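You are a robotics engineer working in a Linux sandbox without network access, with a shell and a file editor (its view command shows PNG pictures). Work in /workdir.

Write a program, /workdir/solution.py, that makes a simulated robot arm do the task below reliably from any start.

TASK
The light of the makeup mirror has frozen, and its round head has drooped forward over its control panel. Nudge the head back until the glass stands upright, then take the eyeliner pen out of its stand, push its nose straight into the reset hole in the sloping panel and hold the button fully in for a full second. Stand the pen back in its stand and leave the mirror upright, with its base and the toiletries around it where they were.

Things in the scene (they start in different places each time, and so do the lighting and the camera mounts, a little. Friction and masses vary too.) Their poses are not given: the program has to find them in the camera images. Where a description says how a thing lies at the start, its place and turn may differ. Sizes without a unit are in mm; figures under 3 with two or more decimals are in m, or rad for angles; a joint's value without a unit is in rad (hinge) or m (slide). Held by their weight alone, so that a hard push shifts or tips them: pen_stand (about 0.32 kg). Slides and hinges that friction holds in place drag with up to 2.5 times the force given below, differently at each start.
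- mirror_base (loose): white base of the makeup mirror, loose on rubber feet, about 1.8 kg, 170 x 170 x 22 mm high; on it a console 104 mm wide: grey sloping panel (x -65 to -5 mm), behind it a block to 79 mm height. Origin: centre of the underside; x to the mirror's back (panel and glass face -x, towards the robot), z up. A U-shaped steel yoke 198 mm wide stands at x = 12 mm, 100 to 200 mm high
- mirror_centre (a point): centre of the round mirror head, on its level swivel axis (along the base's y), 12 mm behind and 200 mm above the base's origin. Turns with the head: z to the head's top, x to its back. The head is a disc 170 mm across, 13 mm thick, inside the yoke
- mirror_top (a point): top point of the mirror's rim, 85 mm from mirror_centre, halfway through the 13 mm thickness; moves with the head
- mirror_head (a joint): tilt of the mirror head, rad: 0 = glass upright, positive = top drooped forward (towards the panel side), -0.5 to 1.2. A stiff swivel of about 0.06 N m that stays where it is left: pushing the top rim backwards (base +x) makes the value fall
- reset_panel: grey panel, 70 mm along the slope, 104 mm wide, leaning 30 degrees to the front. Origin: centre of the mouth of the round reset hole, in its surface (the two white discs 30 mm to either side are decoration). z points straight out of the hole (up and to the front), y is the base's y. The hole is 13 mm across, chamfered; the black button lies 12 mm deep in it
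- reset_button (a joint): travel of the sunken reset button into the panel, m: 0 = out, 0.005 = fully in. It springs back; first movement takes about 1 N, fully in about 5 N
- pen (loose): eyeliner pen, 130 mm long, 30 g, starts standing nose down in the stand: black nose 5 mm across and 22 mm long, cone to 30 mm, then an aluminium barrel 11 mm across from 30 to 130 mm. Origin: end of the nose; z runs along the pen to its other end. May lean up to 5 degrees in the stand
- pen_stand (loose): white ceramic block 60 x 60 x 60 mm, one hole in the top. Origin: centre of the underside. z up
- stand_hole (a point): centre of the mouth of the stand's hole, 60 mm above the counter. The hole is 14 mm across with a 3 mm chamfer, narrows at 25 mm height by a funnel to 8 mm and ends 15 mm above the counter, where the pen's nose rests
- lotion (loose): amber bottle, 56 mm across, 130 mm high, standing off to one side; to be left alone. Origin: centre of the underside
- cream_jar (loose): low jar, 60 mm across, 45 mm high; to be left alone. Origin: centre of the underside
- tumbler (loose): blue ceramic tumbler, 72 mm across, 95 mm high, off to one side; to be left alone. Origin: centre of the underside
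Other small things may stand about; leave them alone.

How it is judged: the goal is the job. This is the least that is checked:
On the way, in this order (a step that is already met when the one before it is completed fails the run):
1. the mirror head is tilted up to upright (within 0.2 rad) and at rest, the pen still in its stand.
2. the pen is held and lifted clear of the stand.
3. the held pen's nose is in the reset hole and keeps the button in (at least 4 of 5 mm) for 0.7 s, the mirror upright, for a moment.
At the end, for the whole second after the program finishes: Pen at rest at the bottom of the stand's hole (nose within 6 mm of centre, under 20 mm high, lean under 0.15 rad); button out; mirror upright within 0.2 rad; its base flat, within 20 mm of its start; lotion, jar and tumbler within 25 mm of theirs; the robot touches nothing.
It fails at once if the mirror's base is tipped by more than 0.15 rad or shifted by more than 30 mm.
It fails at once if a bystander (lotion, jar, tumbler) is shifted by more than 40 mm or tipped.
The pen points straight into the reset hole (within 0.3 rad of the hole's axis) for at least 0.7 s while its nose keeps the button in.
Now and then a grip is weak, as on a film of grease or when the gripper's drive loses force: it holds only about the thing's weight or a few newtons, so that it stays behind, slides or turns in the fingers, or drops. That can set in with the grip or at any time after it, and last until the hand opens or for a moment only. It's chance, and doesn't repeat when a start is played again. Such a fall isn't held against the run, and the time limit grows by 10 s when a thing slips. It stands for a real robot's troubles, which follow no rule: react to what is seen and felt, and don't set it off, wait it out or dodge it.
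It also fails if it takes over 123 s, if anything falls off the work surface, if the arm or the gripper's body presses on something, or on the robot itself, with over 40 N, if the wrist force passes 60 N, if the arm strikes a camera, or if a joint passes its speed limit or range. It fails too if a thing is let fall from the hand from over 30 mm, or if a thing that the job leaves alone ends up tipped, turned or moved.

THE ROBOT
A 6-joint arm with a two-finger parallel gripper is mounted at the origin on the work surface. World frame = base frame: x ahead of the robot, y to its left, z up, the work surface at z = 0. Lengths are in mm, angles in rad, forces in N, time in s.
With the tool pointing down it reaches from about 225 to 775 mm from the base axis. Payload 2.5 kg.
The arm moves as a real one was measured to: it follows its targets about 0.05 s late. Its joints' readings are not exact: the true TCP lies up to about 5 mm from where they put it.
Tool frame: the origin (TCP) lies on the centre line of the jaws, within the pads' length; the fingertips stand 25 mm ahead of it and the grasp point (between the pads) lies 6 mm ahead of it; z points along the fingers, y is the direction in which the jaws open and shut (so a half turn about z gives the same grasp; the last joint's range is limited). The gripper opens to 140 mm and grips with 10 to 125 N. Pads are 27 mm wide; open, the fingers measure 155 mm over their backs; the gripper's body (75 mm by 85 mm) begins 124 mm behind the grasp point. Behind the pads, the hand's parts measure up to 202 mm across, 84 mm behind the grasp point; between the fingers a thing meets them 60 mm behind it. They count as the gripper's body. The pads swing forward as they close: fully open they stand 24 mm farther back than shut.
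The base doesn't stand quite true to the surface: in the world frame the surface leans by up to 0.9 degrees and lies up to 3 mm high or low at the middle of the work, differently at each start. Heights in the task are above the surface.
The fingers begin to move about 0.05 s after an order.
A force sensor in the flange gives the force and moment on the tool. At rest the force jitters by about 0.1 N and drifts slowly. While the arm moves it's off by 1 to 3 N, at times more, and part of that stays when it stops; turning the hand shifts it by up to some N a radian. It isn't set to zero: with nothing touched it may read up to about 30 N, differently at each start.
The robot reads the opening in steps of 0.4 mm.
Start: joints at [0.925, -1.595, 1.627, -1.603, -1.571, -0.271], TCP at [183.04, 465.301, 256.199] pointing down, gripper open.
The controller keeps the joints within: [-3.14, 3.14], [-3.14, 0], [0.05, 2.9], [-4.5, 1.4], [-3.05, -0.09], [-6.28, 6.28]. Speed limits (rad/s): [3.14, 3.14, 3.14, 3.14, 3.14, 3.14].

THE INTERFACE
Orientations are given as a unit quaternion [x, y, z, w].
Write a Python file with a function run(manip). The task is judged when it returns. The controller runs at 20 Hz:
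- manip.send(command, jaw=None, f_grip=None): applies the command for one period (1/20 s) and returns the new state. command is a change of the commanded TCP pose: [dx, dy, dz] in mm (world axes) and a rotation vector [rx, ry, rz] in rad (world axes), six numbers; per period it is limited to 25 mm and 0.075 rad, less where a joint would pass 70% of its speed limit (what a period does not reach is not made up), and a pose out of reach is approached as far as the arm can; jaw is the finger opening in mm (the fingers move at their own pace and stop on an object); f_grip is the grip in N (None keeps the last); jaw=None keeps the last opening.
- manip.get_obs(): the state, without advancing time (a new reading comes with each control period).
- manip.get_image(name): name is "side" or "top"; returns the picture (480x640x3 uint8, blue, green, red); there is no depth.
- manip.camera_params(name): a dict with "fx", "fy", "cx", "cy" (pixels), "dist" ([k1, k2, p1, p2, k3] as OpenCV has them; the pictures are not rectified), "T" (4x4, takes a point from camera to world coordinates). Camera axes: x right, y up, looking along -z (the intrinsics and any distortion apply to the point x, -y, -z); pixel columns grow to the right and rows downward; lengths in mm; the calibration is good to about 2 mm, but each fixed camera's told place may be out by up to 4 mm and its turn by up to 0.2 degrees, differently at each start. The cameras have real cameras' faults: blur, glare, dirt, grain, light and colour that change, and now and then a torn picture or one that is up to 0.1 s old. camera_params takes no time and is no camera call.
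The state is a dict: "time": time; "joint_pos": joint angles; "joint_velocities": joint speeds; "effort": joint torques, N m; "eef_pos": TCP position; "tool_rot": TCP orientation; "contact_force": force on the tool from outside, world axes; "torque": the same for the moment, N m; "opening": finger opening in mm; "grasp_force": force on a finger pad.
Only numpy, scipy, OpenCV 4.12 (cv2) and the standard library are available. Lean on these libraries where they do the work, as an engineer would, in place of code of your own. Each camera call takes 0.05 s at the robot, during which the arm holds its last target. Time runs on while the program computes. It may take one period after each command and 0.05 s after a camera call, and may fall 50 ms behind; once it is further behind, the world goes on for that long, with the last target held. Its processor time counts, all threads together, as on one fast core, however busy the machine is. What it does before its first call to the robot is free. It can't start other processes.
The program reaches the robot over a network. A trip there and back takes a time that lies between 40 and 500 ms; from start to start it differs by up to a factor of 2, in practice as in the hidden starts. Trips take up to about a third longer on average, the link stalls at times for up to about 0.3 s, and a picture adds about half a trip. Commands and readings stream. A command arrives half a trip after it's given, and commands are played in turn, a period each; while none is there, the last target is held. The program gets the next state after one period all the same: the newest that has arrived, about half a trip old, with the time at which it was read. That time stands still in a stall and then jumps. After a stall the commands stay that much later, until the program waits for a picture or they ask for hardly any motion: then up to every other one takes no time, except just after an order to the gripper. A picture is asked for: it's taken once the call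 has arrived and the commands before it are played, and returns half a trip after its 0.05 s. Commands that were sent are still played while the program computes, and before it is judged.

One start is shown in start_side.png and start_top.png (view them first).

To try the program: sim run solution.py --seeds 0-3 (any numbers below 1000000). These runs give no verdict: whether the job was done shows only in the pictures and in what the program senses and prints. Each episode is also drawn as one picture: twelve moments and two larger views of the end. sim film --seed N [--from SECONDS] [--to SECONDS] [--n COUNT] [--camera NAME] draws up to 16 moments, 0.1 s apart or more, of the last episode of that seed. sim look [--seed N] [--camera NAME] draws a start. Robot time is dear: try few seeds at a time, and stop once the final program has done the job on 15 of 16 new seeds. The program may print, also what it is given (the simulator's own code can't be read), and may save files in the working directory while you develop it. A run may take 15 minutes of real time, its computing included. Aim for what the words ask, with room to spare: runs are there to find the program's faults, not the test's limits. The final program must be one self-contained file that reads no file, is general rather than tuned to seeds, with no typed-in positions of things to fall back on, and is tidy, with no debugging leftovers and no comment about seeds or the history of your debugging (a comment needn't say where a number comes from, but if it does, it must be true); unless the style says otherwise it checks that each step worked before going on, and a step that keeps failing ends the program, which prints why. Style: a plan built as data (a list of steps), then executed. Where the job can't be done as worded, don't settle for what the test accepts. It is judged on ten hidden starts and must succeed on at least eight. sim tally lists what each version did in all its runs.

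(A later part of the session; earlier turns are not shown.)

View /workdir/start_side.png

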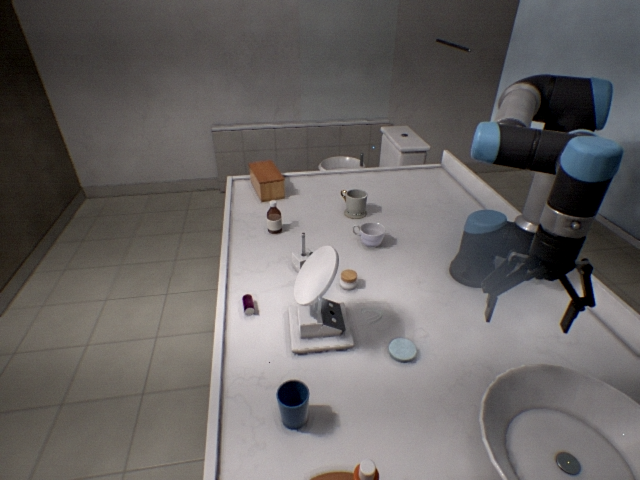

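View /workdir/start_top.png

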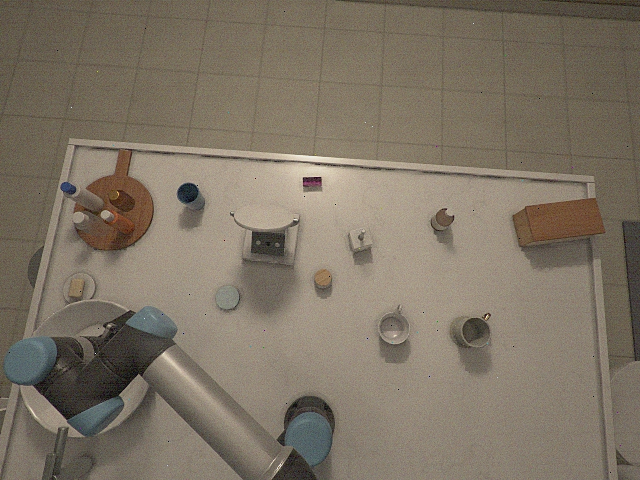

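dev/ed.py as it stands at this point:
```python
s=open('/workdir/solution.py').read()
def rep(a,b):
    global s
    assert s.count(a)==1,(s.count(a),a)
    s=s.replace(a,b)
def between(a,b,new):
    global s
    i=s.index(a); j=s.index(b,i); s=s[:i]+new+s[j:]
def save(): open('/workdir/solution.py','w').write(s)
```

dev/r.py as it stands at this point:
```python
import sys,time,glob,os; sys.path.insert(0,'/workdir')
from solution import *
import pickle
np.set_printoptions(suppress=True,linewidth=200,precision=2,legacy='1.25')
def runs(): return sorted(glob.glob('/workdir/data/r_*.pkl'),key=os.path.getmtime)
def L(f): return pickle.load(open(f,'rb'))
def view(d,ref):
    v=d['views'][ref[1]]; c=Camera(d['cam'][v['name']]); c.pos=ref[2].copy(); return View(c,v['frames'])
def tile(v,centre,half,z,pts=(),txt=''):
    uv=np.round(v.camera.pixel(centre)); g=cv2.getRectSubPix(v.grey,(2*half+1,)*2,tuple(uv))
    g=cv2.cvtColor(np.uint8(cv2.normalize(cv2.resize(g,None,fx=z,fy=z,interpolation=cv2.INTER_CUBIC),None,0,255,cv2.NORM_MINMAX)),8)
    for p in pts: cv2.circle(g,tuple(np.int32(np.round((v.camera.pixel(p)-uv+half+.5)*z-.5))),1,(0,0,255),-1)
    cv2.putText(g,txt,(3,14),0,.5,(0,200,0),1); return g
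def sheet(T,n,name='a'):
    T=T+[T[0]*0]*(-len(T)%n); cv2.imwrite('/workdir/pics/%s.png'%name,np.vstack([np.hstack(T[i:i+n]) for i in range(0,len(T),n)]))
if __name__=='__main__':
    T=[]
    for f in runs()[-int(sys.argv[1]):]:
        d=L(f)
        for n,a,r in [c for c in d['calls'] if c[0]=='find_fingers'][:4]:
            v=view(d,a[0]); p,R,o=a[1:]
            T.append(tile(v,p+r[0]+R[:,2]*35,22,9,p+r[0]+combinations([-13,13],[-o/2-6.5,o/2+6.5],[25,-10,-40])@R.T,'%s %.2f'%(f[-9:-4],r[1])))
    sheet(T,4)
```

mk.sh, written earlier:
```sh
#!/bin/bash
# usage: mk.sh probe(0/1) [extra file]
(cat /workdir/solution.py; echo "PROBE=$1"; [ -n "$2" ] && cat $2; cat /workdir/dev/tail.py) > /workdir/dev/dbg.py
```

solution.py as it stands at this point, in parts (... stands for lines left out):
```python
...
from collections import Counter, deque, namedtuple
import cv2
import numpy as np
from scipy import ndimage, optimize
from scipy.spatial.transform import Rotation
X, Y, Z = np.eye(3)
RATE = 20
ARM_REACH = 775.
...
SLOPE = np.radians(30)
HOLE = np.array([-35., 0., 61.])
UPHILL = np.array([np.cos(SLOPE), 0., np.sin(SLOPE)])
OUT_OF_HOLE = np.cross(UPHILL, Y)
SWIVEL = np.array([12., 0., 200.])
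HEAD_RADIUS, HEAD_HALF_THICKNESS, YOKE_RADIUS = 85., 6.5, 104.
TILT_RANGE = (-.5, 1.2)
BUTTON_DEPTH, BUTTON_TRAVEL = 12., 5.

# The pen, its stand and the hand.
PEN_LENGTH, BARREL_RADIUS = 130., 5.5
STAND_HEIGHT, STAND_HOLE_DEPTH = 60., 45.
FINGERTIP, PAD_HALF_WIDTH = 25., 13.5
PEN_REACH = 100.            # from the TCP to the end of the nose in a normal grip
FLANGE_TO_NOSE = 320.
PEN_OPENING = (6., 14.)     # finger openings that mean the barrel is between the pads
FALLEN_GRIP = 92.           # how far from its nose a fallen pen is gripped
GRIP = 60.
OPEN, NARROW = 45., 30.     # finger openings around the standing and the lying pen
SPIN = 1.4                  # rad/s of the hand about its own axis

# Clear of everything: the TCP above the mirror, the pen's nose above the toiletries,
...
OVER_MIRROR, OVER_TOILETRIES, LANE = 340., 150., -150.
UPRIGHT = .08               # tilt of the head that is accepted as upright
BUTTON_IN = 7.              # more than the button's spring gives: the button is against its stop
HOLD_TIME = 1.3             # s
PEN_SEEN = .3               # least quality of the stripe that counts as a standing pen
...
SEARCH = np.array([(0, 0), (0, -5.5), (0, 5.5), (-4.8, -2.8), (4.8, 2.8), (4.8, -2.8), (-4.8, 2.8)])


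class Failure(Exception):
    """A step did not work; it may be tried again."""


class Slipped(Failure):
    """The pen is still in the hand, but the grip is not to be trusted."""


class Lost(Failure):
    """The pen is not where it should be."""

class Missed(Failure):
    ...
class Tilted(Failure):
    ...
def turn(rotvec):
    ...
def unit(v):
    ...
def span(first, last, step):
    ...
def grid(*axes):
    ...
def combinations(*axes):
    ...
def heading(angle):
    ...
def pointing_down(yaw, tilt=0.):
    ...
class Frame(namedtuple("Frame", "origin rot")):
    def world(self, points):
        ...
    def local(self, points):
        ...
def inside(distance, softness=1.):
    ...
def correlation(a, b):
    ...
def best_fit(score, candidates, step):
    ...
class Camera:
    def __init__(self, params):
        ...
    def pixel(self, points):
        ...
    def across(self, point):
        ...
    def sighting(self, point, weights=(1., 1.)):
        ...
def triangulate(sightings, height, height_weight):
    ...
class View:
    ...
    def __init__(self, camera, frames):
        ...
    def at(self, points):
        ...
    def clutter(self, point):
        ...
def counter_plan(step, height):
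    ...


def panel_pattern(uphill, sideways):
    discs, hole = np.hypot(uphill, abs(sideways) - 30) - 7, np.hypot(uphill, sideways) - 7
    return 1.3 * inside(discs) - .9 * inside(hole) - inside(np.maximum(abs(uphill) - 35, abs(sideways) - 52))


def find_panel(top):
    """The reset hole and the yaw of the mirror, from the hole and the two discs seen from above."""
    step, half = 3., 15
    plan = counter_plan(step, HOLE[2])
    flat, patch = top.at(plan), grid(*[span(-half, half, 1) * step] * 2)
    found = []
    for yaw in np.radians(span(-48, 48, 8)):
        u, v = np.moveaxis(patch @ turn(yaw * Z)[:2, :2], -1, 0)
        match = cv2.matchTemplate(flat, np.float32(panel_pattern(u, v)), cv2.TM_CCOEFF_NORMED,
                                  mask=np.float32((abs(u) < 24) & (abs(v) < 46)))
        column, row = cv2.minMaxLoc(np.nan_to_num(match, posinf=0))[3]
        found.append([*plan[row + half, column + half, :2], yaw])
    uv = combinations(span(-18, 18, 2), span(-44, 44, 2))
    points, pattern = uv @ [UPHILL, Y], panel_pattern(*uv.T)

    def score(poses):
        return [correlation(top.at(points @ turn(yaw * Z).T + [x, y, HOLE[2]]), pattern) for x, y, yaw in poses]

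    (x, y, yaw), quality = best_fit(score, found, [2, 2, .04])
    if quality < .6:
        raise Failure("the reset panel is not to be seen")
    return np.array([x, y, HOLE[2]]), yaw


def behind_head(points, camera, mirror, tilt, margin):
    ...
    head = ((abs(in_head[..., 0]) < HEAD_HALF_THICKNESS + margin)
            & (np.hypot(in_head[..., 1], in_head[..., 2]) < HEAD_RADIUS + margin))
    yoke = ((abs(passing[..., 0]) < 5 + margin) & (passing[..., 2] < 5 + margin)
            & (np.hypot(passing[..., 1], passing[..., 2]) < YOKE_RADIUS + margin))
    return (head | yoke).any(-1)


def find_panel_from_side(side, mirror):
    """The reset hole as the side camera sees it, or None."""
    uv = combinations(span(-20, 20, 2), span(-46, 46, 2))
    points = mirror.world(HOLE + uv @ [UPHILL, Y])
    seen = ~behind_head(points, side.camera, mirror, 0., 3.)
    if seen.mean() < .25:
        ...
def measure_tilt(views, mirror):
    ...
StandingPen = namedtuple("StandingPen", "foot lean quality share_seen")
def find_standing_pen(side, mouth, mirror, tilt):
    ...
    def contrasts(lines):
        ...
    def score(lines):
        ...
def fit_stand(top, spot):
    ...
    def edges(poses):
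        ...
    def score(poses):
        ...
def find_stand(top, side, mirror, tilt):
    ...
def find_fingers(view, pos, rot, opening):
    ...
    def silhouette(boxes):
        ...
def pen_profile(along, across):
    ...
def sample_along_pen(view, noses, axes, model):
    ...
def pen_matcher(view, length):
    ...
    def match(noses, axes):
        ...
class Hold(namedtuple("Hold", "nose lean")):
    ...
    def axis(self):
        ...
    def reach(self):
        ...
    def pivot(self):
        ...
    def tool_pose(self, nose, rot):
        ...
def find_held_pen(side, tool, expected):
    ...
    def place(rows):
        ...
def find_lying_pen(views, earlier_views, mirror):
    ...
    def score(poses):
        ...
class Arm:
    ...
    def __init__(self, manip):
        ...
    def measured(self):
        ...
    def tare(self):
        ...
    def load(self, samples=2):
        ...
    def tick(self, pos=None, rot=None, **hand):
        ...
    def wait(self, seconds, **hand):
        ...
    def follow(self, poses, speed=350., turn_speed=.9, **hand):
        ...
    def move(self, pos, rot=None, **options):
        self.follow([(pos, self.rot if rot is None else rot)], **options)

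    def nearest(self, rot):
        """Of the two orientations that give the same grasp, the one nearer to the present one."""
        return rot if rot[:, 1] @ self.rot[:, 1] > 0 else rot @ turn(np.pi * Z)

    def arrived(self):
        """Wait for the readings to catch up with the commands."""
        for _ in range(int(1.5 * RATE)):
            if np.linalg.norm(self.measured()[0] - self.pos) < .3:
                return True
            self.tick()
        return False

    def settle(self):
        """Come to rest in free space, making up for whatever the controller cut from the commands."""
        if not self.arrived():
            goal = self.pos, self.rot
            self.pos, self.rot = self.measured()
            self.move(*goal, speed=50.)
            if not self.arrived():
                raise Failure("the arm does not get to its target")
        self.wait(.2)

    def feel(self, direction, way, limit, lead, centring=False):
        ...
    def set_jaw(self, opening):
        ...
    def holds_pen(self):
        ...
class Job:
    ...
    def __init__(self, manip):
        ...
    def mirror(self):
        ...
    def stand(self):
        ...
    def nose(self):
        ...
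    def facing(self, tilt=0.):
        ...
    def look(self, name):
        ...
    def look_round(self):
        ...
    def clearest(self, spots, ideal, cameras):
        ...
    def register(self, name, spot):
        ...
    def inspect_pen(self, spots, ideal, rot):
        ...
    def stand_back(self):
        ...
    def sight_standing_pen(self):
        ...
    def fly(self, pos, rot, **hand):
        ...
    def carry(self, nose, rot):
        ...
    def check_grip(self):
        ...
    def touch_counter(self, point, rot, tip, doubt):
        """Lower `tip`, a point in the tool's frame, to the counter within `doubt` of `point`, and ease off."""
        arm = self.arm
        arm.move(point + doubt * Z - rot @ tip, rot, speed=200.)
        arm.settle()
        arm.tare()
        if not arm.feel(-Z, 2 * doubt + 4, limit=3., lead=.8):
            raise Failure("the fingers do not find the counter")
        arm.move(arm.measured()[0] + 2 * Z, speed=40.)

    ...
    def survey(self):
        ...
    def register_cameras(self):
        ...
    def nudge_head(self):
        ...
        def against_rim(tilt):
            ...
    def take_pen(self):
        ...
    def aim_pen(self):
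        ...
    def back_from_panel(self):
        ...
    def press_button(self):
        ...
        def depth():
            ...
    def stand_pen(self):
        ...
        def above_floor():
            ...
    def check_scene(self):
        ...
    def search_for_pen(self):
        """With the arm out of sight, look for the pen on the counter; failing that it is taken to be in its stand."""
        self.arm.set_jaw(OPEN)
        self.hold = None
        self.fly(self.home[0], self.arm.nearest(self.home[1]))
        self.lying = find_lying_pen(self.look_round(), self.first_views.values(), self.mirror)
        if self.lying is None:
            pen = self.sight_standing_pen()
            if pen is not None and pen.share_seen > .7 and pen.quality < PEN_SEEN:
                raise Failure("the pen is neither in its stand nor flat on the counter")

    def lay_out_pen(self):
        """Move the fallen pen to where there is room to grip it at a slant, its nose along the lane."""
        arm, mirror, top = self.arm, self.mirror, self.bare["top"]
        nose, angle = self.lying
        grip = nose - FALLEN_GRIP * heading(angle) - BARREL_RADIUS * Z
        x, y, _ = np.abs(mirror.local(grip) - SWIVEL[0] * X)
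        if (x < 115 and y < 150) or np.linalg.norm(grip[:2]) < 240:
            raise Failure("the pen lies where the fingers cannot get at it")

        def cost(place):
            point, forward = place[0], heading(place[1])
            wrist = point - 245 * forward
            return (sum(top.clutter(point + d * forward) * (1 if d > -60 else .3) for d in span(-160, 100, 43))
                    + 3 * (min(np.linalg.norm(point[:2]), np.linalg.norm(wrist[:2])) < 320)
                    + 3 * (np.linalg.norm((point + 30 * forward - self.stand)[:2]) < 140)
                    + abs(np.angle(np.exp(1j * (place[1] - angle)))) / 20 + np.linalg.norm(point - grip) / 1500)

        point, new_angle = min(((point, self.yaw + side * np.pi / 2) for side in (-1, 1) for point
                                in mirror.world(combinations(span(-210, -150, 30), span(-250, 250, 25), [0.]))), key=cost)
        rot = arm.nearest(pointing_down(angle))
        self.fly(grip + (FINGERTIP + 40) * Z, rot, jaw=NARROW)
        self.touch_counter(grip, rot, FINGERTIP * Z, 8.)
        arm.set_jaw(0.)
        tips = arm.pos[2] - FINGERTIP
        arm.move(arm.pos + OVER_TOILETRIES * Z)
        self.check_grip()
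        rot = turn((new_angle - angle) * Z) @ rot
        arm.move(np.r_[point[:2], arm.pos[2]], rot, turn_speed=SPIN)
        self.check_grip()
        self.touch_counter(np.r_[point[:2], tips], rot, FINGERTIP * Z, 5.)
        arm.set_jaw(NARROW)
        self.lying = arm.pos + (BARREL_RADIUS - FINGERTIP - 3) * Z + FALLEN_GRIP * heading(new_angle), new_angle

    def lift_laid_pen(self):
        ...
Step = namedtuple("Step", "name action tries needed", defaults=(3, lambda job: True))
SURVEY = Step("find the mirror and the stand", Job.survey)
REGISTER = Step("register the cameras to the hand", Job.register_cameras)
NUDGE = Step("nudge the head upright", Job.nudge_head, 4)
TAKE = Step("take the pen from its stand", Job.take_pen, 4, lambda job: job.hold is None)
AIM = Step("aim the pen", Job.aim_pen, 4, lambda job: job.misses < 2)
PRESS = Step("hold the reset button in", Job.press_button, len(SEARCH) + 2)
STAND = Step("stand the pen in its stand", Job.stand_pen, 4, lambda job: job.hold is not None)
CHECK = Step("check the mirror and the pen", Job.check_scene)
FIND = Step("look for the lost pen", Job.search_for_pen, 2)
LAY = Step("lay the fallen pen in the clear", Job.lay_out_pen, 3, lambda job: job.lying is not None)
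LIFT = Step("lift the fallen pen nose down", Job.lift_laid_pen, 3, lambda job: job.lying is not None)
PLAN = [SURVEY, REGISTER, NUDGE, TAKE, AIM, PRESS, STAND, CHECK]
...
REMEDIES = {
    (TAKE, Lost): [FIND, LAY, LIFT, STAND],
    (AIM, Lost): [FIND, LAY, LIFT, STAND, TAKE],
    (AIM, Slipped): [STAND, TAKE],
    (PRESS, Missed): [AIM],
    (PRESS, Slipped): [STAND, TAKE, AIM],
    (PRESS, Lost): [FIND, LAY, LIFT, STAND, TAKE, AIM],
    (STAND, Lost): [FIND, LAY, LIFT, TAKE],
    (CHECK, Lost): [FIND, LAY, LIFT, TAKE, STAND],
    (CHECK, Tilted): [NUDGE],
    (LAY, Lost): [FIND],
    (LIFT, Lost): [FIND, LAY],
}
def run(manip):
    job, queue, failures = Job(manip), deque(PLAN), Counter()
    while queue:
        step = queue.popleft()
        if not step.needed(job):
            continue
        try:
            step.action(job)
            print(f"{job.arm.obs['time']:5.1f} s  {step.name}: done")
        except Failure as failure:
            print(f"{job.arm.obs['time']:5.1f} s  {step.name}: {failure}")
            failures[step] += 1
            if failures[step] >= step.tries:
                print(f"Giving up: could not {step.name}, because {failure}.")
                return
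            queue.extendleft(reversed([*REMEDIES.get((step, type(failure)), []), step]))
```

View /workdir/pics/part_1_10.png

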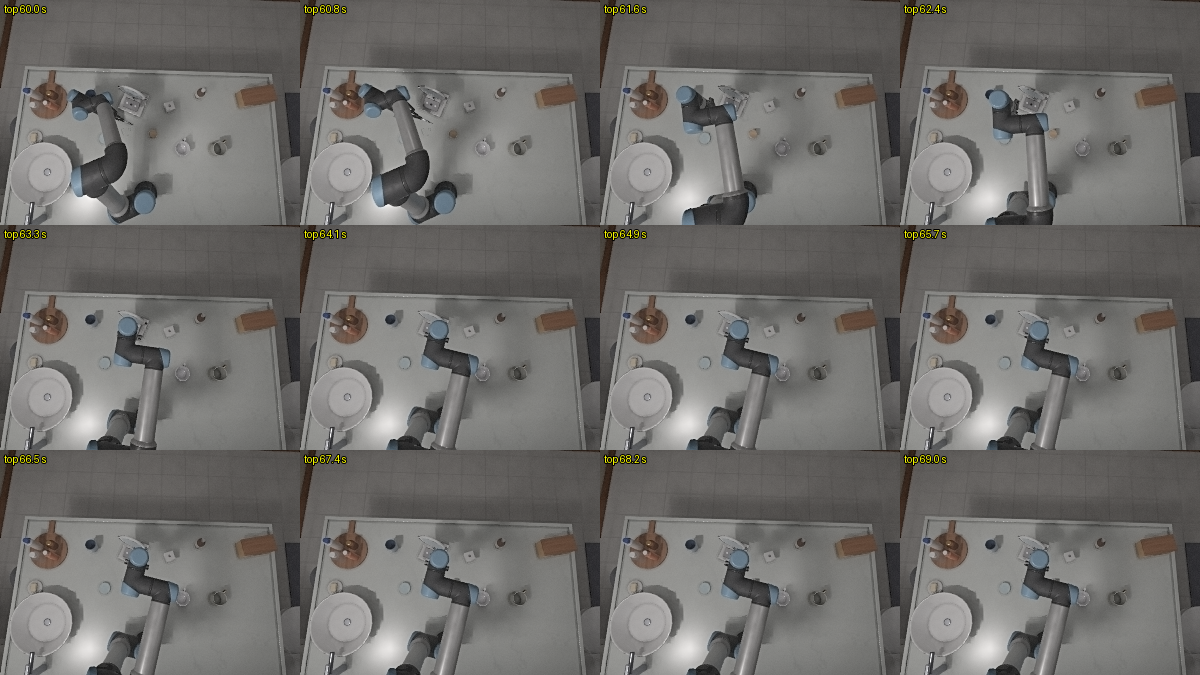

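```bash
cd /workdir; (cat solution.py; cat <<'E'
def run(manip):
    np.set_printoptions(suppress=True,precision=2)
    a=Arm(manip)
    def rep(t):
        a.wait(.7); p,R=a.measured(); print(t,'%.1f'%a.obs['time'],p-a.pos,Rotation.from_matrix(R@a.rot.T).as_rotvec(),a.obs['joint_pos'])
    yaw=-.38; ang=yaw-np.pi/2
    a.move(np.array([400,190,250.]),pointing_down(yaw),jaw=30.); rep('go')
    a.move(np.array([440,150,130.]),pointing_down(ang),turn_speed=SPIN); rep('spin'); up=a.rot
    a.move(a.pos,a.nearest(pointing_down(ang,np.pi/4))); rep('tilt')
    a.move(a.pos+110*Z,up); rep('untilt')
    a.move(a.pos,pointing_down(yaw+np.pi),turn_speed=SPIN); rep('spin')
E
) > dev/m.py; sim run dev/m.py --seeds 10
```

```text
seed 10: ran (12.81 s)
  peaks (forces smoothed over 0.04 s; joint_speed as a share of its limit): {'wrist_N': 0.98, 'joint_speed': 0.44}
  printed:
    go 2.8 [-0.   -0.   -0.01] [-0.  0. -0.] [ 0.14 -1.74  1.77 -1.6  -1.57  0.52]
    spin 5.0 [-0.  0. -0.] [-0.  0.  0.] [ 0.04 -1.62  1.98 -1.93 -1.57  1.99]
    tilt 7.0 [-0.01  0.01 -0.01] [0. 0. 0.] [ 0.39 -1.15  1.52 -1.33 -2.1   2.51]
    untilt 9.1 [ 0.   -0.    0.01] [-0. -0. -0.] [ 0.04 -1.68  1.75 -1.64 -1.57  1.99]
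    spin 11.3 [-0.  0. -0.] [-0.  0.  0.] [ 0.04 -1.68  1.75 -1.64 -1.57  3.56]
seed 10 drawn, picture: /workdir/pics/film_29_10.png
1 run
```

```bash
cd /workdir/dev; python3 - <<'E'
from ed import *
rep('''    def arrived(self):''','''    def unwound(self, rot):
        """Of the two downward orientations that give the same grasp, the one that winds the last joint less."""
        def winding(option):
            swing = Rotation.from_matrix(option @ self.rot.T).as_rotvec()[2]
            return abs(self.obs["joint_pos"][5] - swing) + abs(swing) / 2

        return min(rot, rot @ turn(np.pi * Z), key=winding)

    def arrived(self):''')
rep('raise Failure("the arm does not get','raise Stuck("the arm does not get')
rep('raise Failure("the fingers do not find','raise Stuck("the fingers do not find')
rep('raise Failure("the pen lies where','raise Stuck("the pen lies where')
rep('class Slipped(','''class Stuck(Failure):
    """Trying again would not help, or would not be safe."""


class Slipped(''')
rep("if failures[step] >= step.tries:","if failures[step] >= step.tries or isinstance(failure, Stuck):")
rep("self.arm.nearest(self.home[1])","self.arm.unwound(self.home[1])")
rep("rot = arm.nearest(pointing_down(angle))\n","rot = arm.unwound(pointing_down(angle))\n")
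rep('''            wrist = point - 245 * forward
''','''            wrist, swing = point - 245 * forward, np.arccos(np.clip(forward @ heading(angle), -1, 1))
''')
rep("+ abs(np.angle(np.exp(1j * (place[1] - angle)))) / 20 +","+ 3 * (swing > 2.5) + swing / 20 +")
rep("PEN_OPENING = (6., 14.)     ","PEN_OPENING = (2.5, 14.)    ")
rep("+ 2 * Z, speed=40.","+ 1.5 * Z, speed=40.")
rep("(BARREL_RADIUS - FINGERTIP - 3)","(BARREL_RADIUS - FINGERTIP - 3.)")
save()
E
cd ..; sed -i '/^_tc=/,$d' dev/drop1.py; dev/mk.sh 0 dev/drop1.py; sim run dev/dbg.py --seeds 10-11 | grep -v -e 'find_panel '
```

```text
seed 10: ran (121.09 s, 3.17 s of it while the program computed)
  peaks (forces smoothed over 0.04 s; joint_speed as a share of its limit): {'wrist_N': 24.63, 'joint_speed': 0.7}
  printed:
             measure_tilt 0.5
             find_stand [ 576.14 -147.29   60.  ]
      1.4 s  find the mirror and the stand: done
             find_fingers [1.44 2.09 0.35] 0.965
             find_fingers [-0.7   2.5  -2.95] 0.961
      8.3 s  register the cameras to the hand: done
             find_panel_from_side [575.49 111.89  61.17]
             measure_tilt -0.01
     17.5 s  nudge the head upright: done
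             find_standing_pen None
             find_fingers [ 3.09 -0.16 -0.42] 0.981
     26.3 s  take the pen from its stand: done
     29.7 s  aim the pen: the pen is not in the hand
             find_lying_pen [426.6   28.48   6.91] 5.947
     34.9 s  look for the lost pen: done
             feel True way 20.0 got 5.9 F(tool) [-1.85  0.67 -5.42] side [0. 0. 0.]
             feel True way 14.0 got 4.3 F(tool) [ 0.5  0.5 -3.6] side [0. 0. 0.]
     53.6 s  lay the fallen pen in the clear: done
             feel True way 16.0 got 5.4 F(tool) [ 2.04  0.79 -3.44] side [0. 0. 0.]
     62.8 s  lift the fallen pen nose down: done
             find_fingers [-1.17  0.11  0.2 ] 0.943
             find_held_pen [56.48 -0.   89.02] 0.796 0.955
             feel False way 41.9 got 41.5 F(tool) [-0.24 -0.01  0.17] side [0. 0. 0.]
             feel True way 18.5 got 16.3 F(tool) [-3.41  0.17 -3.  ] side [ 0.19 -0.07  0.  ]
     79.8 s  stand the pen in its stand: done
     84.8 s  take the pen from its stand: done
             find_fingers [-1.32  0.66 -0.38] 0.979
             find_held_pen [  0.35  -0.   102.66] -0.037 0.974
     89.0 s  aim the pen: done
             feel True way 28.0 got 23.7 F(tool) [ 0.47 -0.52 -3.22] side [ 0. -0.  0.]
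             feel True way 7.3 got 1.0 F(tool) [ 1.73 -0.89 -8.52] side [ 0. -0.  0.]
     99.3 s  hold the reset button in: done
             find_fingers [ 3.05  0.1  -1.2 ] 0.968
             find_held_pen [  0.86  -0.   101.3 ] -0.026 0.956
             feel False way 41.9 got 41.5 F(tool) [ 0.3   0.15 -0.33] side [0. 0. 0.]
             feel True way 18.5 got 10.8 F(tool) [ 1.74  0.14 -6.52] side [0. 0. 0.]
    115.3 s  stand the pen in its stand: done
             find_panel_from_side [572.06 112.36  64.09]
             measure_tilt 0.02
             find_standing_pen None
    The mirror hides the stand from the side camera: the pen's seat was checked by touch only.
    118.5 s  check the mirror and the pen: done
       mirror [606.21  99.14   3.2 ] -0.38 stand [ 573.94 -149.     63.2 ]
       saved /workdir/data/r_6603.pkl
seed 11: ran (117.87 s, 4.51 s of it while the program computed)
  peaks (forces smoothed over 0.04 s; joint_speed as a share of its limit): {'wrist_N': 43.05, 'joint_speed': 0.69}
  printed:
             measure_tilt 0.63
             find_stand [ 548.7  -185.15   60.  ]
      1.8 s  find the mirror and the stand: done
             find_fingers [-3.06  2.91 -0.12] 0.938
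             find_fingers [ 2.78 -1.56  0.71] 0.986
      9.8 s  register the cameras to the hand: done
             find_panel_from_side [537.51 133.67  58.35]
             measure_tilt 0.01
     20.0 s  nudge the head upright: done
             find_standing_pen None
             find_fingers [ 3.89 -1.05  0.74] 0.972
     30.5 s  take the pen from its stand: done
     34.4 s  aim the pen: the pen is not in the hand
             find_lying_pen [176.01 -64.87   1.4 ] 2.398
     40.1 s  look for the lost pen: done
             feel True way 20.0 got 8.2 F(tool) [ 3.48  0.49 -9.16] side [0. 0. 0.]
             feel True way 14.0 got 5.0 F(tool) [-0.17  0.77 -4.3 ] side [0. 0. 0.]
     64.5 s  lay the fallen pen in the clear: done
             feel True way 16.0 got 5.2 F(tool) [ 2.7  -0.14 -2.94] side [0. 0. 0.]
     74.5 s  lift the fallen pen nose down: the pen is not in the hand
             find_lying_pen None
             find_standing_pen None
     80.2 s  look for the lost pen: done
     89.4 s  take the pen from its stand: the fingers closed on nothing
             find_lying_pen [408.1   26.05   1.4 ] 5.849
     95.5 s  look for the lost pen: done
             feel True way 20.0 got 8.3 F(tool) [-2.52  0.41 -6.98] side [0. 0. 0.]
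    116.2 s  lay the fallen pen in the clear: the arm does not get to its target
    Giving up: could not lay the fallen pen in the clear, because the arm does not get to its target.
       mirror [567.42 120.19  -4.1 ] -0.37 stand [ 552.74 -188.69   55.9 ]
       saved /workdir/data/r_56841.pkl
seed 10 drawn, picture: /workdir/pics/film_31_10.png
seed 11 drawn, picture: /workdir/pics/film_31_11.png
2 run
```

View /workdir/pics/film_31_11.png

```bash
cd /workdir; sim tally | tail -3; cat > dev/t6.py <<'E'
from r import *
for f in ('6603','56841'):
  d=L('/workdir/data/r_%s.pkl'%f); last=-9
  for i,(t,p,R,o) in enumerate(d['log']):
    v=abs(o['joint_velocities'])
    if v.max()>1.95 and i>last+15: last=i; print(f,t,'%.1f'%o['time'],v.argmax(),o['eef_pos'],o['joint_pos'])
for t,p,R,o in d['log'][::8]:
    if t in('lay_out_pen','lift_laid_pen'): print(t[:4],'%.1f'%o['time'],p,o['eef_pos']-p,o['joint_pos'][[2,5]],o['contact_force'].round(),round(o['opening'],1))
T=[]
for n,a,r in d['calls']:
    if n=='find_lying_pen':
        for k in (0,1): T.append(tile(view(d,a[0][k]),np.array([380,0,0.]),100,3,[] if r is None else [r[0],r[0]-130*heading(r[1])]))
sheet(T[::2]+T[1::2],3)
E
python3 dev/t6.py
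```

View /workdir/pics/a.png

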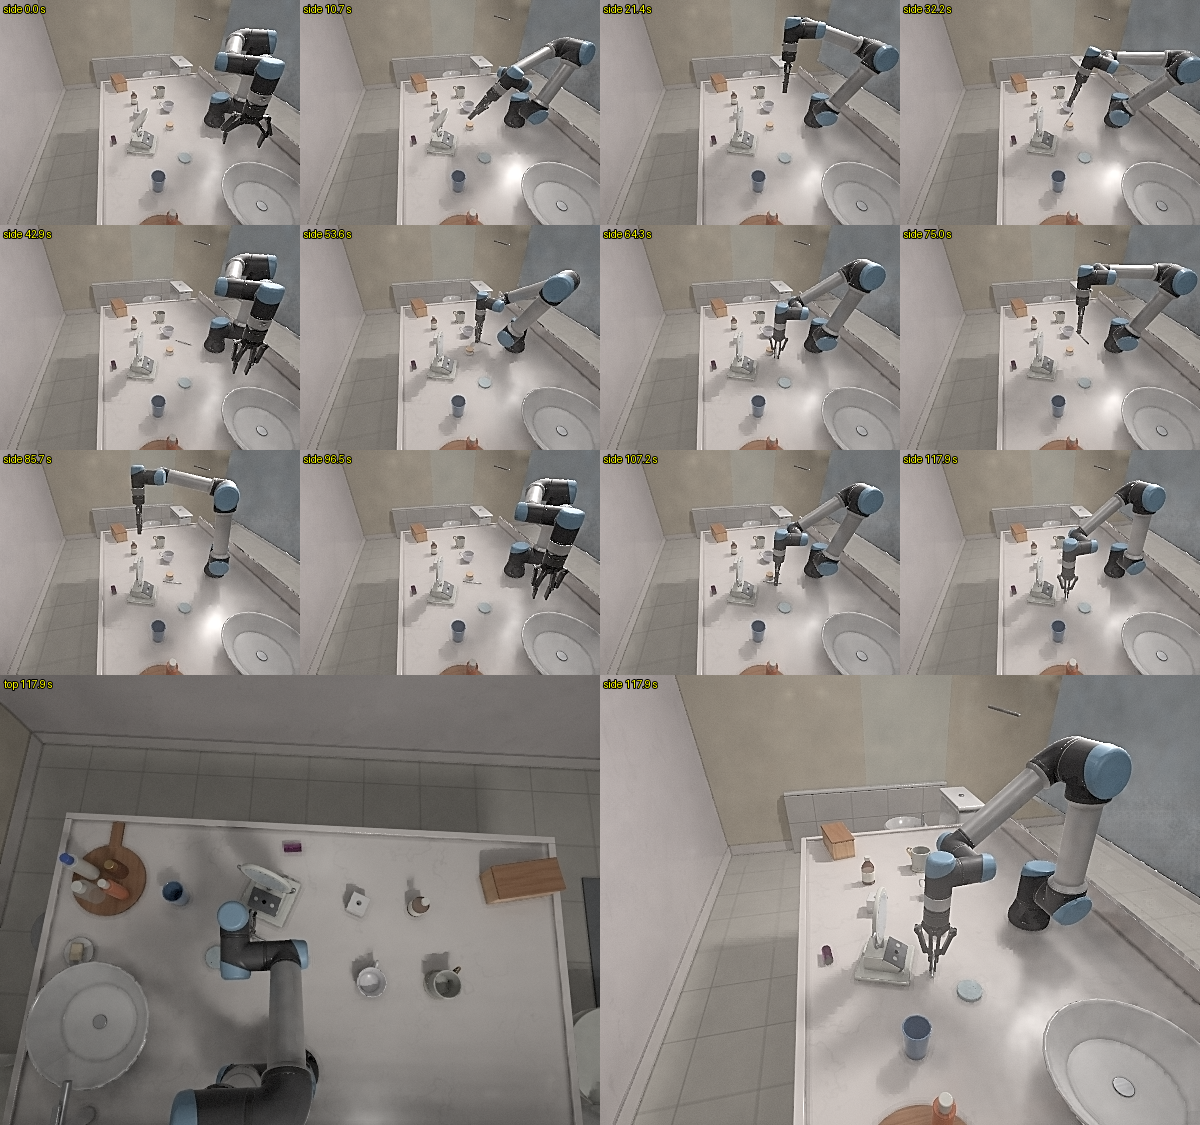

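```text
version 10, dev/m.py: 1 runs, on seeds 10; peak wrist force 1 N, highest fall 0 mm, largest shift of a thing to be left alone 0 mm
version 11, dev/dbg.py: 2 runs, on seeds 10-11; peak wrist force 43 N, highest fall 283 mm, largest shift of a thing to be left alone 0 mm
The program as it stands hasn't run.
6603 stand_pen 64.8 0 [386.31   7.76 251.32] [-0.27 -2.4   2.51 -2.46 -1.65  3.22]
56841 lay_out_pen 44.2 5 [209.87 204.41 340.1 ] [ 0.3  -2.09  1.76 -1.24 -1.57 -1.43]
lay_ 42.8 [183.04 465.31 267.87] [ -0.    -0.   -11.67] [ 1.63 -0.27] [-10.   5.  -6.] 45.0
lay_ 43.2 [187.49 421.82 334.99] [ -4.51  43.26 -59.97] [ 1.58 -0.27] [-9.  6. -8.] 29.9
lay_ 43.6 [201.25 287.54 340.  ] [-12.45 123.63  -2.32] [ 1.51 -0.47] [-9.  7. -6.] 29.9
lay_ 44.0 [215.51 148.26 340.  ] [-13.08 128.67   0.1 ] [ 1.7  -1.04] [-8.  6. -7.] 29.9
lay_ 44.4 [229.78   8.99 340.  ] [-12.82 126.62   0.11] [ 1.8  -1.86] [-8.  6. -7.] 29.9
lay_ 44.8 [ 241.89 -109.2   318.81] [-11.08 113.02  21.3 ] [ 1.82 -2.73] [-6.  8. -7.] 29.9
lay_ 45.1 [ 243.73 -127.15  196.86] [ -1.94  22.59 117.6 ] [ 1.87 -3.29] [-6.  7. -5.] 29.9
lay_ 45.5 [ 243.73 -127.15   78.55] [ -0.47   8.06 107.78] [ 2.21 -3.35] [-6.  6. -6.] 29.9
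lay_ 45.9 [ 243.73 -127.15   47.75] [-0.7   8.4  27.45] [ 2.48 -3.35] [-6.  7. -7.] 29.9
lay_ 46.4 [ 243.73 -127.15   28.9 ] [-0.51  8.13 16.16] [ 2.54 -3.35] [-6.  7. -7.] 29.9
lay_ 46.7 [ 243.73 -127.15   28.9 ] [-0.56  8.2  -0.02] [ 2.58 -3.35] [-6.  7. -7.] 29.9
lay_ 47.2 [ 243.73 -127.15   28.9 ] [-0.55  8.18  0.01] [ 2.58 -3.35] [-6.  7. -6.] 29.9
lay_ 47.6 [ 243.73 -127.15   28.9 ] [-0.55  8.18  0.01] [ 2.58 -3.35] [-6.  7. -6.] 29.9
lay_ 48.0 [ 243.49 -123.6    28.9 ] [-0.31  4.63  0.01] [ 2.58 -3.35] [-6.  7. -6.] 29.9
lay_ 48.4 [ 243.73 -127.15   28.9 ] [-0.16  2.59  0.01] [ 2.57 -3.38] [-7.  7. -7.] 29.9
lay_ 48.8 [ 243.73 -127.15   28.78] [0.   0.   0.11] [ 2.57 -3.39] [-6.  7. -7.] 29.9
lay_ 49.2 [ 243.73 -127.15   28.03] [ 0.01 -0.    0.69] [ 2.57 -3.39] [-6.  7. -7.] 29.9
lay_ 49.5 [ 243.73 -127.15   27.25] [ 0.   -0.    0.73] [ 2.57 -3.39] [-6.  7. -7.] 29.9
lay_ 50.0 [ 243.73 -127.15   26.47] [0.   0.   0.73] [ 2.58 -3.39] [-6.  7. -6.] 29.9
lay_ 50.4 [ 243.73 -127.15   25.69] [ 0.   -0.    0.75] [ 2.58 -3.39] [-6.  7. -7.] 29.9
lay_ 50.8 [ 243.73 -127.15   24.92] [-0.    0.    0.73] [ 2.58 -3.39] [-6.  7. -7.] 29.9
lay_ 51.2 [ 243.73 -127.15   24.17] [-0.    0.    0.72] [ 2.58 -3.39] [-6.  7. -6.] 29.9
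lay_ 51.5 [ 243.73 -127.15   23.41] [-0.01  0.    0.72] [ 2.58 -3.39] [-7.  7. -7.] 29.9
lay_ 52.0 [ 243.73 -127.15   22.67] [-0.    0.    0.69] [ 2.58 -3.39] [-7.  7. -7.] 29.9
lay_ 52.4 [ 243.73 -127.15   21.92] [0.  0.  0.7] [ 2.58 -3.39] [-6.  7. -6.] 29.9
lay_ 52.8 [ 243.73 -127.15   21.18] [-0.    0.    0.67] [ 2.59 -3.39] [-6.  7. -7.] 29.9
lay_ 53.2 [ 243.73 -127.15   20.43] [0.   0.   0.68] [ 2.59 -3.39] [-7.  7. -7.] 29.9
lay_ 53.6 [ 243.75 -127.16   21.27] [ 0.05 -0.05 -0.62] [ 2.59 -3.39] [-13.  15.  17.] 29.9
lay_ 54.0 [ 243.76 -127.17   22.23] [ 0.    0.   -0.66] [ 2.59 -3.39] [-6.  7. -7.] 29.9
lay_ 54.4 [ 243.76 -127.17   22.23] [-0.    0.   -0.01] [ 2.59 -3.39] [-6.  7. -7.] 17.3
lay_ 54.8 [ 243.76 -127.17   33.9 ] [  0.08  -0.17 -11.53] [ 2.59 -3.39] [-6.  6. -4.] 3.7
lay_ 55.2 [ 243.76 -127.17  136.4 ] [ -0.19   0.28 -98.03] [ 2.55 -3.39] [-7.  7. -9.] 3.7
lay_ 55.6 [ 243.76 -127.17  172.23] [  0.18  -0.26 -29.11] [ 2.31 -3.39] [-7.  6. -5.] 3.7
lay_ 56.0 [ 243.76 -127.17  172.23] [ 0.01 -0.01  0.02] [ 2.24 -3.39] [-6.  7. -8.] 3.7
lay_ 56.4 [ 249.95 -111.86  172.23] [ -6.2  -15.3   -0.02] [ 2.24 -3.39] [-6.  7. -7.] 3.7
lay_ 56.7 [270.3  -61.55 172.23] [-19.78 -48.94  -0.03] [ 2.24 -3.5 ] [-6.  8. -6.] 3.7
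lay_ 57.2 [291.53  -9.05 172.23] [-19.61 -48.54  -0.  ] [ 2.24 -3.85] [-6.  9. -6.] 3.7
lay_ 57.6 [311.72  40.88 172.23] [-18.58 -45.97  -0.  ] [ 2.22 -4.19] [-6. 11. -7.] 3.7
lay_ 58.0 [317.61  55.43 172.23] [ -4.88 -11.95  -0.03] [ 2.19 -4.52] [-7. 12. -8.] 3.7
lay_ 58.4 [317.61  55.43 172.23] [-0.02  0.05 -0.02] [ 2.18 -4.6 ] [-8. 11. -7.] 3.7
lay_ 58.8 [317.61  55.43 142.23] [-0.02  0.01 29.97] [ 2.18 -4.6 ] [-8. 11. -7.] 3.7
lay_ 59.2 [317.61  55.43  62.23] [ 0.23 -0.05 74.11] [ 2.26 -4.6 ] [-8. 12. -6.] 3.7
lay_ 59.6 [317.61  55.43  27.23] [-0.03  0.02 29.39] [ 2.43 -4.6 ] [-9. 12. -7.] 3.7
lay_ 60.0 [317.61  55.43  27.23] [-0.12  0.03 -0.12] [ 2.48 -4.6 ] [-8. 11. -7.] 3.7
lay_ 60.4 [317.61  55.43  26.66] [-0.03  0.01  0.55] [ 2.48 -4.6 ] [-8. 11. -7.] 3.7
lay_ 60.8 [317.61  55.43  25.9 ] [-0.03  0.01  0.67] [ 2.48 -4.6 ] [-8. 11. -7.] 3.7
lay_ 61.2 [317.61  55.43  25.15] [-0.02  0.02  0.66] [ 2.49 -4.6 ] [-8. 11. -7.] 3.7
lay_ 61.6 [317.61  55.43  24.38] [-0.02  0.01  0.68] [ 2.49 -4.6 ] [-8. 11. -7.] 3.7
lay_ 62.0 [317.61  55.43  23.61] [-0.02  0.01  0.69] [ 2.49 -4.6 ] [-8. 11. -6.] 3.7
lay_ 62.4 [317.61  55.43  22.87] [-0.02  0.01  0.65] [ 2.49 -4.6 ] [-8. 12. -7.] 3.7
lay_ 62.8 [317.61  55.43  22.09] [-0.01  0.01  0.71] [ 2.49 -4.6 ] [-8. 12. -7.] 3.7
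lay_ 63.2 [317.62  55.43  21.85] [ 0.12 -0.02  0.31] [ 2.49 -4.6 ] [-9. 12. -2.] 3.7
lay_ 63.6 [317.69  55.43  23.7 ] [ 0.15 -0.06 -1.4 ] [ 2.49 -4.6 ] [-8. 11. -6.] 3.7
lay_ 64.0 [317.69  55.43  23.7 ] [-0.02  0.01 -0.01] [ 2.49 -4.6 ] [-8. 11. -7.] 4.1
lay_ 64.4 [317.69  55.43  23.7 ] [-0.  0. -0.] [ 2.49 -4.6 ] [-9. 11. -7.] 22.1
lift 64.8 [318.05  56.36  24.34] [-0.36 -0.93 -0.64] [ 2.49 -4.6 ] [-8. 11. -7.] 29.9
lift 65.2 [319.36  59.78  26.7 ] [-1.65 -4.31 -2.84] [ 2.48 -4.57] [-8. 11. -7.] 29.9
lift 65.6 [320.51  62.75  28.74] [-1.66 -4.08 -2.8 ] [ 2.34 -4.26] [-8. 12. -8.] 29.9
lift 66.0 [320.61  63.02  28.93] [-0.38 -0.86 -0.73] [ 2.15 -3.94] [ -7.  15. -10.] 29.9
lift 66.4 [320.61  63.02  28.93] [-0.    0.03 -0.06] [ 2.1  -3.85] [ -7.  14. -11.] 29.9
lift 66.8 [320.61  63.02  28.13] [0.01 0.   0.76] [ 2.1  -3.85] [ -7.  14. -10.] 29.9
lift 67.2 [320.61  63.02  27.32] [-0.01  0.    0.78] [ 2.1  -3.85] [ -7.  14. -10.] 29.9
lift 67.6 [320.61  63.02  26.58] [-0.01  0.    0.74] [ 2.1  -3.85] [ -7.  14. -10.] 29.9
lift 68.0 [320.61  63.02  25.84] [-0.01  0.    0.72] [ 2.1  -3.85] [ -7.  14. -10.] 29.9
lift 68.4 [320.61  63.02  25.11] [-0.    0.    0.69] [ 2.1  -3.85] [ -7.  14. -10.] 29.9
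lift 68.8 [320.61  63.02  24.4 ] [-0.    0.    0.69] [ 2.1  -3.85] [ -7.  15. -10.] 29.9
lift 69.2 [320.61  63.02  23.68] [-0.01 -0.    0.67] [ 2.1  -3.85] [ -7.  14. -10.] 29.9
lift 69.6 [320.61  63.02  23.  ] [ 0.03 -0.03  0.72] [ 2.1  -3.85] [-7. 15. -7.] 29.9
lift 70.0 [320.64  62.99  25.22] [ 0.02 -0.04 -1.7 ] [ 2.1  -3.85] [-8. 16. -2.] 29.9
lift 70.4 [320.64  62.99  25.22] [0.   0.   0.01] [ 2.1  -3.85] [ -7.  15. -10.] 25.5
lift 70.8 [320.64  62.99  25.22] [-0.01  0.   -0.  ] [ 2.1  -3.85] [ -7.  14. -10.] 3.7
lift 71.2 [320.64  62.99  76.61] [  0.    -0.02 -51.34] [ 2.1  -3.85] [ -7.  14. -10.] 1.5
lift 71.5 [320.64  62.99 125.92] [  0.     0.02 -46.41] [ 2.04 -3.85] [ -6.  14. -11.] 1.5
lift 72.0 [320.64  62.99 156.73] [  0.03   0.08 -30.4 ] [ 1.97 -3.86] [ -7.  15. -11.] 1.5
lift 72.4 [320.64  62.99 207.15] [ -0.09   0.1  -47.85] [ 2.01 -4.07] [-7. 14. -9.] 1.5
lift 72.8 [320.64  62.99 234.9 ] [ -0.09   0.03 -25.16] [ 2.02 -4.39] [-7. 12. -8.] 1.5
lift 73.2 [320.64  62.99 235.22] [ 0.04 -0.2  -0.16] [ 2.01 -4.57] [-8. 11. -7.] 1.5
lift 73.6 [320.64  62.99 235.22] [-0.02  0.01 -0.02] [ 2.01 -4.33] [-8. 11. -7.] 1.5
lift 74.0 [320.64  62.99 235.22] [-0.02  0.01 -0.02] [ 2.01 -3.77] [-7. 10. -7.] 1.5
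lift 74.4 [320.64  62.99 235.22] [-0.02  0.01 -0.02] [ 2.01 -3.22] [-6.  8. -8.] 1.5
lay_ 98.6 [183.71 463.42 294.27] [ -0.67   1.88 -38.07] [1.63 2.87] [-9. 11. -6.] 45.0
lay_ 99.0 [205.01 403.15 340.  ] [-20.5   58.   -38.67] [1.52 2.85] [-8. 12. -7.] 29.9
lay_ 99.4 [238.74 307.74 340.  ] [-31.13  88.31   0.11] [1.52 2.47] [-9. 12. -6.] 29.9
lay_ 99.8 [272.47 212.34 340.  ] [-30.43  86.21   0.04] [1.63 1.85] [-11.  12.  -6.] 29.9
lay_ 100.2 [306.2  116.93 340.  ] [-30.42  86.23   0.04] [1.7  1.19] [-11.  10.  -7.] 29.9
lay_ 100.6 [324.47  65.25 275.83] [-15.82  45.06  63.39] [1.72 0.53] [-11.   8.  -5.] 29.9
lay_ 101.0 [324.64  64.75 136.56] [  0.27   0.03 129.31] [1.92 0.22] [-12.   9.  -6.] 29.9
lay_ 101.4 [324.64  64.75  61.53] [ 0.03 -0.   65.28] [2.27 0.21] [-12.   8.  -7.] 29.9
lay_ 101.8 [324.64  64.75  34.04] [-0.26  0.05 26.88] [2.4  0.21] [-12.   9.  -6.] 29.9
lay_ 102.2 [324.64  64.75  28.9 ] [-0.14  0.03  3.23] [2.46 0.21] [-12.   9.  -7.] 29.9
lay_ 102.6 [324.64  64.75  28.67] [-0.01  0.    0.22] [2.46 0.21] [-12.   9.  -6.] 29.9
lay_ 103.0 [324.64  64.75  27.93] [ 0.   -0.    0.69] [2.46 0.21] [-12.   9.  -6.] 29.9
lay_ 103.4 [324.64  64.75  27.18] [ 0.  -0.   0.7] [2.46 0.21] [-12.   9.  -7.] 29.9
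lay_ 103.8 [324.64  64.75  26.41] [ 0.   -0.    0.71] [2.46 0.21] [-11.   9.  -7.] 29.9
lay_ 104.2 [324.64  64.75  25.62] [ 0.   -0.    0.74] [2.47 0.21] [-12.   9.  -6.] 29.9
lay_ 104.6 [324.64  64.75  24.83] [-0.   -0.    0.76] [2.47 0.21] [-11.   9.  -7.] 29.9
lay_ 105.0 [324.64  64.75  24.06] [-0.01  0.    0.74] [2.47 0.21] [-11.   9.  -6.] 29.9
lay_ 105.4 [324.64  64.75  23.31] [-0.01  0.    0.71] [2.47 0.21] [-11.   9.  -6.] 29.9
lay_ 105.8 [324.64  64.75  22.57] [-0.01  0.    0.68] [2.47 0.21] [-12.   9.  -7.] 29.9
lay_ 106.2 [324.64  64.75  21.83] [-0.   -0.    0.67] [2.47 0.21] [-11.   9.  -6.] 29.9
lay_ 106.6 [324.64  64.75  21.07] [-0.01  0.    0.68] [2.47 0.21] [-11.   9.  -6.] 29.9
lay_ 107.0 [324.64  64.75  20.33] [-0.    0.    0.68] [2.48 0.21] [-11.   9.  -6.] 29.9
lay_ 107.4 [324.65  64.75  20.64] [ 0.05 -0.02 -0.15] [2.48 0.21] [-19.  11.  11.] 29.9
lay_ 107.8 [324.66  64.73  22.05] [ 0.01  0.02 -1.07] [2.48 0.21] [-11.   9.  -6.] 29.9
lay_ 108.2 [324.66  64.73  22.05] [-0.01 -0.01 -0.  ] [2.47 0.21] [-12.   9.  -7.] 19.9
lay_ 108.6 [324.66  64.73  33.72] [  0.28  -0.03 -11.43] [2.47 0.21] [-12.   9.  -1.] 6.3
lay_ 109.0 [324.66  64.73 136.22] [ -0.35   0.06 -98.05] [2.44 0.21] [-11.   9.  -9.] 6.3
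lay_ 109.4 [324.66  64.73 172.05] [  0.31  -0.06 -29.1 ] [2.23 0.21] [-11.   7.  -6.] 5.9
lay_ 109.8 [324.66  64.73 172.05] [ 0.02 -0.    0.04] [2.16 0.21] [-12.   9.  -7.] 5.9
lay_ 110.2 [335.82  76.6  172.05] [-11.19 -11.86  -0.03] [2.16 0.21] [-12.   9.  -7.] 5.9
lay_ 110.6 [372.5  115.6  172.05] [-34.43 -36.65   0.03] [2.14 0.46] [-12.   9.  -7.] 5.9
lay_ 111.0 [410.49 155.99 172.05] [-35.13 -37.33  -0.02] [2.05 1.14] [-10.  11.  -7.] 5.9
lay_ 111.4 [427.39 173.96 172.05] [-15.88 -16.87  -0.03] [1.95 1.76] [-9. 11. -6.] 5.9
lay_ 111.8 [427.39 173.96 172.05] [-0.02  0.03 -0.07] [1.91 2.03] [-8. 11. -7.] 5.9
lay_ 112.2 [427.39 173.96 150.62] [-0.03 -0.   21.39] [1.91 2.03] [-8. 11. -7.] 5.9
lay_ 112.6 [427.39 173.96  72.05] [ 0.22  0.03 74.98] [1.96 2.03] [-8. 12. -6.] 5.9
lay_ 113.0 [427.39 173.96  27.05] [ 0.01  0.01 38.96] [2.1  2.03] [-8. 11. -7.] 5.9
lay_ 113.4 [427.39 173.96  27.05] [0.71 0.15 0.74] [2.16 2.03] [-10.  14.   9.] 5.9
lay_ 113.8 [427.39 173.96  27.05] [0.8  0.1  0.88] [2.16 2.03] [-10.  13.   9.] 5.9
lay_ 114.2 [427.39 173.96  27.05] [0.79 0.1  0.88] [2.16 2.03] [-10.  13.   9.] 5.9
lay_ 114.6 [427.87 174.01  27.58] [0.31 0.04 0.35] [2.16 2.03] [-10.  13.   9.] 5.9
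lay_ 115.0 [427.39 173.96  27.05] [0.66 0.12 0.6 ] [2.16 2.03] [-8. 14. 10.] 5.9
lay_ 115.4 [427.39 173.96  27.05] [0.53 0.12 0.32] [2.16 2.03] [-7. 14. 10.] 5.9
lay_ 115.8 [427.39 173.96  27.05] [0.53 0.13 0.32] [2.16 2.03] [-7. 15. 10.] 5.9
lay_ 116.2 [427.39 173.96  27.05] [0.53 0.12 0.32] [2.16 2.03] [-7. 14. 10.] 5.9
```

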